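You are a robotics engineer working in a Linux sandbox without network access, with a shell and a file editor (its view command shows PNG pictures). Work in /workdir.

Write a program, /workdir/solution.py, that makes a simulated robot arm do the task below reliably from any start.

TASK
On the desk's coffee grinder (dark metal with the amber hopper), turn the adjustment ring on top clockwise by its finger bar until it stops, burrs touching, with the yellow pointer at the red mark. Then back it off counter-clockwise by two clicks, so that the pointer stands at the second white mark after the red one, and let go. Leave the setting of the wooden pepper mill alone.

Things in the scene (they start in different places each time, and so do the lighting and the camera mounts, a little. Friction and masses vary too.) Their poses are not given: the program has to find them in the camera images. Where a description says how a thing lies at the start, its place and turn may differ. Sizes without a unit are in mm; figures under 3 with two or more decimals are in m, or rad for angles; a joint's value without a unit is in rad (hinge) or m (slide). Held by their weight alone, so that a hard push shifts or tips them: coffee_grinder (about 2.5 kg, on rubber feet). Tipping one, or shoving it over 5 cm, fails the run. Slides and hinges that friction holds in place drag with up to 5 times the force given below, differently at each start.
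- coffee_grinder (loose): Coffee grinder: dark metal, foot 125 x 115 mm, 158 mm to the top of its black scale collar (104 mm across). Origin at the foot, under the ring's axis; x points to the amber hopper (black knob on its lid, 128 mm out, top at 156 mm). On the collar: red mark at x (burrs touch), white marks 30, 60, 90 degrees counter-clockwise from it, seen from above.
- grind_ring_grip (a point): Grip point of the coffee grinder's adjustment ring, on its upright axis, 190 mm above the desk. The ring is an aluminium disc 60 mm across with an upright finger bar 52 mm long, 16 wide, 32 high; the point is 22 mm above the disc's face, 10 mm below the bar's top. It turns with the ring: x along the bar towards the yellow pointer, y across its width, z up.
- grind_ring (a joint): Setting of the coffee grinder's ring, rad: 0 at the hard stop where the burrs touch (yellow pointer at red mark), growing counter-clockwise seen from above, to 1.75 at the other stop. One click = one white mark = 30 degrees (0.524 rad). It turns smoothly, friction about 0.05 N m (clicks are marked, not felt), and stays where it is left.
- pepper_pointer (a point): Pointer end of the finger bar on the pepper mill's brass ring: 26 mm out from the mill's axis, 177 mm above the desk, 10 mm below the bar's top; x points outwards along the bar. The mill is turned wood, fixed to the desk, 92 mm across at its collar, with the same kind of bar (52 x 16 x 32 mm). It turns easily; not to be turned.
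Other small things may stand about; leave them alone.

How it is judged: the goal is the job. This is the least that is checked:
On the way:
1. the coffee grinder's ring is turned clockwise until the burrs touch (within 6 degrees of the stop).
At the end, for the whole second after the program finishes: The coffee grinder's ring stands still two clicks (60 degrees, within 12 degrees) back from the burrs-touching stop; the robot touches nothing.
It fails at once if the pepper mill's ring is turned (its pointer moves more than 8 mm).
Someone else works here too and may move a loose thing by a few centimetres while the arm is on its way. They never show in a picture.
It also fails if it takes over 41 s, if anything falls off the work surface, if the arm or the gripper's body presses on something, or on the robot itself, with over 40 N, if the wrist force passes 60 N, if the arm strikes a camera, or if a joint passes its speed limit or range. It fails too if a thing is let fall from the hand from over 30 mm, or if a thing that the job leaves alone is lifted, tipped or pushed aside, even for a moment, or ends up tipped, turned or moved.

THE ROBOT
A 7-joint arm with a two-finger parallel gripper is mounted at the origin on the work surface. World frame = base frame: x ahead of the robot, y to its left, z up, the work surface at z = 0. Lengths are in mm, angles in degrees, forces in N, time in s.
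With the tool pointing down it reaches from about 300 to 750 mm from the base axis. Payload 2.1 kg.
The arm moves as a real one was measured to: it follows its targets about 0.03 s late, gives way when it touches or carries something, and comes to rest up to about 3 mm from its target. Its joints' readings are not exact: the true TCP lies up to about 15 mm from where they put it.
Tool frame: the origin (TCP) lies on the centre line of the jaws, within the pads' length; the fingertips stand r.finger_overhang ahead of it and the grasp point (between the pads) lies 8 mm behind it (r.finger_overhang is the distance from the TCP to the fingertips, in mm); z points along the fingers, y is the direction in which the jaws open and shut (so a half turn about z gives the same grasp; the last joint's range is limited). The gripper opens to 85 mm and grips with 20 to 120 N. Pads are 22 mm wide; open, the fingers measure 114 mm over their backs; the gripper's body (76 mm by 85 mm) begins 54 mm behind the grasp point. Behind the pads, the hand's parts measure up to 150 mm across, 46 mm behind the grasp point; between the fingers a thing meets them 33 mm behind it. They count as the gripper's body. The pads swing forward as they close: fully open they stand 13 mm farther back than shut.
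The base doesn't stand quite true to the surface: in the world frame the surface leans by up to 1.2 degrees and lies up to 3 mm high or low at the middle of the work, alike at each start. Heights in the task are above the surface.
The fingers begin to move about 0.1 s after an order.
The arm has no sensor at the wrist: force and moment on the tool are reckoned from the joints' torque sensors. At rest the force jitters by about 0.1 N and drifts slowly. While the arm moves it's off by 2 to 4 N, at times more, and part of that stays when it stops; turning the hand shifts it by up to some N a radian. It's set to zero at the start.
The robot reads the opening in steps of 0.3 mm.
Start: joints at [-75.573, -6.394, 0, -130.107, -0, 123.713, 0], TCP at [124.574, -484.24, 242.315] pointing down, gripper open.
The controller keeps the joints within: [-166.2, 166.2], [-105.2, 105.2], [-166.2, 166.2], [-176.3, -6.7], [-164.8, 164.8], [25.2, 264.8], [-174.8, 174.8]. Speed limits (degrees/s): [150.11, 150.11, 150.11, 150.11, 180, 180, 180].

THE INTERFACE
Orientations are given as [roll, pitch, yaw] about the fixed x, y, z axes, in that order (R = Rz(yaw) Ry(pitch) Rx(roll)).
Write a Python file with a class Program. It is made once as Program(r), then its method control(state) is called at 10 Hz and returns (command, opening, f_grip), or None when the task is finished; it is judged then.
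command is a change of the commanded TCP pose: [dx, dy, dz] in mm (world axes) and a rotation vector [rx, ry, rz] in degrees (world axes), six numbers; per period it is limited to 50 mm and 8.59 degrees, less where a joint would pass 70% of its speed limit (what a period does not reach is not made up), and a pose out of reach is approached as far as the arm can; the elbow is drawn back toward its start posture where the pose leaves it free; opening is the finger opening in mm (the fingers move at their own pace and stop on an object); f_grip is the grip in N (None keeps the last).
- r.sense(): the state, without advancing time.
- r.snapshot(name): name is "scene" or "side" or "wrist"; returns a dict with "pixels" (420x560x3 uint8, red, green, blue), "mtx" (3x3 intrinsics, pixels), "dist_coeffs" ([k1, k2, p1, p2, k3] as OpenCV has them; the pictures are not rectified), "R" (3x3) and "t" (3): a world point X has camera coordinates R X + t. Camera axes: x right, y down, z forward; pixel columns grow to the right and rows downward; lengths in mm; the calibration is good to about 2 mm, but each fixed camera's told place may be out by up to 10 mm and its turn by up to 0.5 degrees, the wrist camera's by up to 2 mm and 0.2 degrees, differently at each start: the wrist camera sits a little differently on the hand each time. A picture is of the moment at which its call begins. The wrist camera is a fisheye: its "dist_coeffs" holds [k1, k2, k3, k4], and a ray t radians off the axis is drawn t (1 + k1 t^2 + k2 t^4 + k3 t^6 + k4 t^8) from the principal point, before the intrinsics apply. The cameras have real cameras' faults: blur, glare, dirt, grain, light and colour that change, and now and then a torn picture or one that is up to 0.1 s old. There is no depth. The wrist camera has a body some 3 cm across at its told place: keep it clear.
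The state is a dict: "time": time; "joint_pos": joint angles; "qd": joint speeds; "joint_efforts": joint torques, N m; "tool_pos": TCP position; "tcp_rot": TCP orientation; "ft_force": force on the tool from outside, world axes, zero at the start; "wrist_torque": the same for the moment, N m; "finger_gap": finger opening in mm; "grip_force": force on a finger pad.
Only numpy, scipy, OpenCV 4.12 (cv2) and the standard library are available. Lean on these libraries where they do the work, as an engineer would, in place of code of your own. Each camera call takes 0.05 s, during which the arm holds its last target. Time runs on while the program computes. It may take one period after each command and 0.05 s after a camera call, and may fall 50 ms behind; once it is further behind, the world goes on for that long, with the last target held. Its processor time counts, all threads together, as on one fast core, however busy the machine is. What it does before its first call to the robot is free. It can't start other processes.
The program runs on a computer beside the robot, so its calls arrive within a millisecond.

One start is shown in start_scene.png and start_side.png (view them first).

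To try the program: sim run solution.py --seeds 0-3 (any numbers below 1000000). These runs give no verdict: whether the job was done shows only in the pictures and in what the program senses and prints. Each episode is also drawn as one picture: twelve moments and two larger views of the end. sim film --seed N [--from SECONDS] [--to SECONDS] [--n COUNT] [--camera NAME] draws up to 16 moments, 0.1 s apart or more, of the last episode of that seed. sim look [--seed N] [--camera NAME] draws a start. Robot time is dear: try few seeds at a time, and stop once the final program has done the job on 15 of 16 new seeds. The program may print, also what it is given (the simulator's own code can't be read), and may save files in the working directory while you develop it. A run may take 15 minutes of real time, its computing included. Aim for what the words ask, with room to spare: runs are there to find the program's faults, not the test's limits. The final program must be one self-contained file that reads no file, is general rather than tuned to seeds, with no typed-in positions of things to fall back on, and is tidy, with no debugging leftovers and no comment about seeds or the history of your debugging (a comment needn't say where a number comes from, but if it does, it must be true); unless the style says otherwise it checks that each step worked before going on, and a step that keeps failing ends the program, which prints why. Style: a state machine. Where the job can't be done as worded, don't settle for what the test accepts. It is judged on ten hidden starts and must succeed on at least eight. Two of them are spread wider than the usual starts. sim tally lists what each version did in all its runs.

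View /workdir/start_scene.png

View /workdir/start_side.png

```bash
cd /workdir; ls -la; sim --help; sim run --help; sim look --help; sim film --help; nproc; python3 -c "import cv2, scipy; print(cv2.__version__, scipy.__version__)"
```

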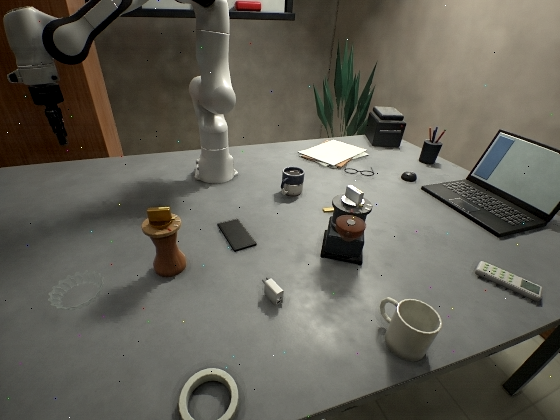

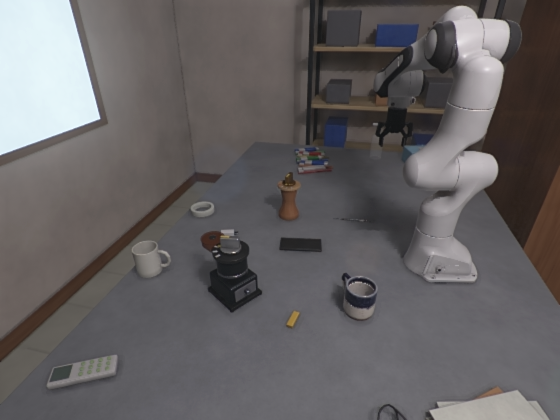

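```text
total 536
drwxr-xr-x  3 agent agent   4096 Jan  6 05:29 .
drwxr-xr-x 23 root  root    4096 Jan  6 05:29 ..
drwxr-xr-x  2 agent agent   4096 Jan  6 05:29 pics
-rw-r--r--  1 agent agent 316315 Jan  1  1970 start_scene.png
-rw-r--r--  1 agent agent 216403 Jan  1  1970 start_side.png
usage: sim [-h] {run,look,film,tally} ...

positional arguments:
  {run,look,film,tally}

options:
  -h, --help            show this help message and exit
usage: sim run [-h] [--seeds SEEDS] [--film] program

positional arguments:
  program

options:
  -h, --help     show this help message and exit
  --seeds SEEDS
  --film
usage: sim look [-h] [--seed SEED] [--camera CAMERA]

options:
  -h, --help       show this help message and exit
  --seed SEED
  --camera CAMERA
usage: sim film [-h] [--seed SEED] [--from START] [--to STOP] [--n N]
                [--camera CAMERA]

options:
  -h, --help       show this help message and exit
  --seed SEED
  --from START
  --to STOP
  --n N
  --camera CAMERA
4
4.12.0 1.16.1
```

```bash
cd /workdir; for s in 1 2 3; do sim look --seed $s; done; sim look --seed 1 --camera wrist; ls pics; sim tally
```

```text
picture: /workdir/pics/look_1.png
picture: /workdir/pics/look_2.png
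picture: /workdir/pics/look_3.png
picture: /workdir/pics/look_4.png
look_1.png
look_2.png
look_3.png
look_4.png
no runs yet
```

View /workdir/pics/look_1.png

View /workdir/pics/look_2.png

View /workdir/pics/look_3.png

View /workdir/pics/look_4.png

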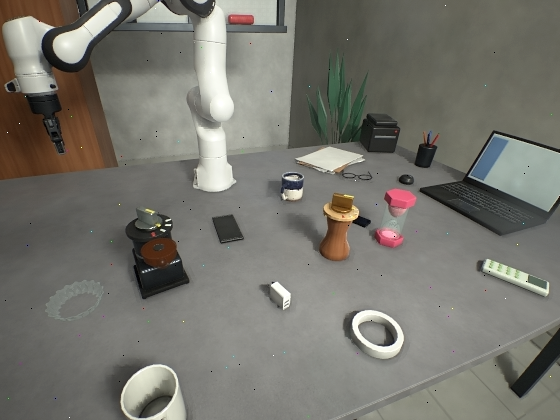

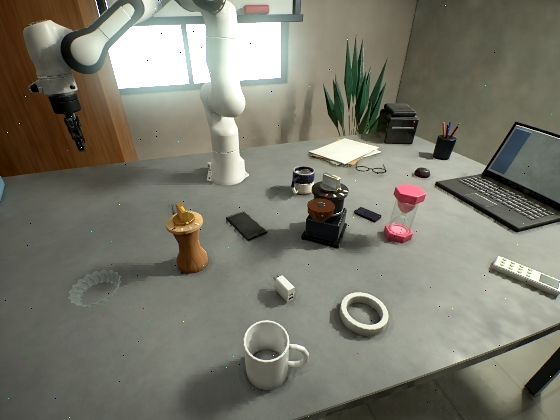

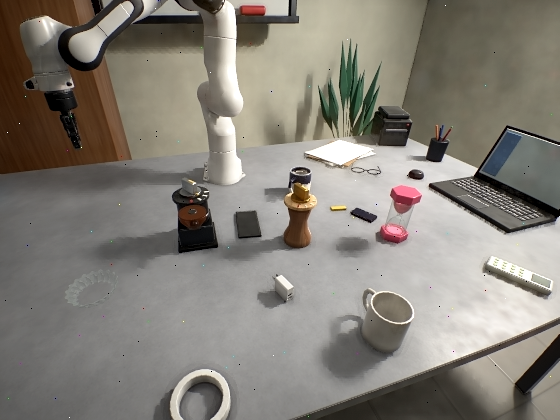

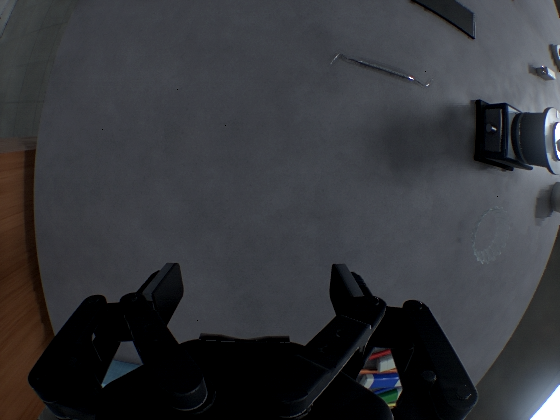

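```bash
mkdir -p /workdir/dev/data; cd /workdir; cat > dev/probe0.py <<'E'
import numpy as np, pickle, time
from scipy.spatial.transform import Rotation as Ro
np.set_printoptions(precision=4,suppress=True,linewidth=150)
class Program:
    def __init__(s,r):
        s.r=r; s.n=0
        print([a for a in dir(r) if not a.startswith('_')], r.finger_overhang)
    def control(s,st):
        print(st)
        d={}
        for c in ('scene','side','wrist'):
            p=s.r.snapshot(c); d[c]=p
            print(c,{k:v for k,v in p.items() if k!='pixels'}, -np.array(p['R']).T@p['t'])
        d['st']=st
        pickle.dump(d,open('/workdir/dev/data/p0.pkl','wb'))
        return None
E
sim run dev/probe0.py --seeds 1; ls dev/data pics
```

```text
seed 1: ran (1.45 s)
  peaks (forces smoothed over 0.04 s; joint_speed as a share of its limit): {'wrist_N': 0.05, 'joint_speed': 0.0}
  printed:
    ['PlanningError', 'finger_overhang', 'sense', 'snapshot'] 11.0
    {'time': 0.0, 'joint_pos': array([ -75.5731,   -6.4112,    0.    , -130.2178,   -0.0035,  123.7368,   -0.    ]), 'qd': array([-0.1033, -0.036 ,  0.135 ,  0.0919,  0.0849,  0.0873,  0.0144]), 'joint_efforts': array([ -0.0166, -27.0418,  -0.0945,  23.6638,   0.6834,   2.6027,   0.1101]), 'tool_pos': array([ 124.3988, -483.6024,  241.6257]), 'tcp_rot': array([179.9971,   0.0698, -75.5711]), 'ft_force': array([0., 0., 0.]), 'wrist_torque': array([ 0.0033, -0.0076,  0.0023]), 'grip_force': 0.0, 'finger_gap': 85.39999999999999}
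    scene {'mtx': array([[284.3925,   0.    , 259.9962],
           [  0.    , 282.8   , 215.275 ],
           [  0.    ,   0.    ,   1.    ]]), 'dist_coeffs': array([ 0.021, -0.033,  0.   ,  0.   ,  0.   ]), 'R': array([[ 0.3232,  0.9461,  0.0189],
           [ 0.4928, -0.1512, -0.8569],
           [-0.8079,  0.2863, -0.5151]]), 't': array([-194.3496, -139.3487, 1225.9292])} [1121.9188 -188.1534  515.741 ]
    side {'mtx': array([[339.9987,   0.    , 275.3963],
           [  0.    , 339.955 , 213.5687],
           [  0.    ,   0.    ,   1.    ]]), 'dist_coeffs': array([-0.0498,  0.0519, -0.0003,  0.0008, -0.0152]), 'R': array([[-0.9739, -0.2263, -0.0177],
           [-0.0964,  0.4829, -0.8703],
           [ 0.2055, -0.8459, -0.4922]]), 't': array([ 501.9674,  152.2728, 1132.8188])} [270.775  998.3138 698.9186]
    wrist {'mtx': array([[262.6785,   0.    , 271.7545],
           [  0.    , 262.8605, 220.6615],
           [  0.    ,   0.    ,   1.    ]]), 'dist_coeffs': array([-0.0229,  0.0004, -0.0008, -0.0002]), 'R': array([[ 0.9686,  0.2486, -0.0005],
           [ 0.2392, -0.9315,  0.2742],
           [ 0.0677, -0.2657, -0.9617]]), 't': array([  -7.8893, -515.2203,  240.9565])} [ 114.562  -413.9209  372.987 ]
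1 run
dev/data:
p0.pkl

pics:
look_1.png
look_2.png
look_3.png
look_4.png
```

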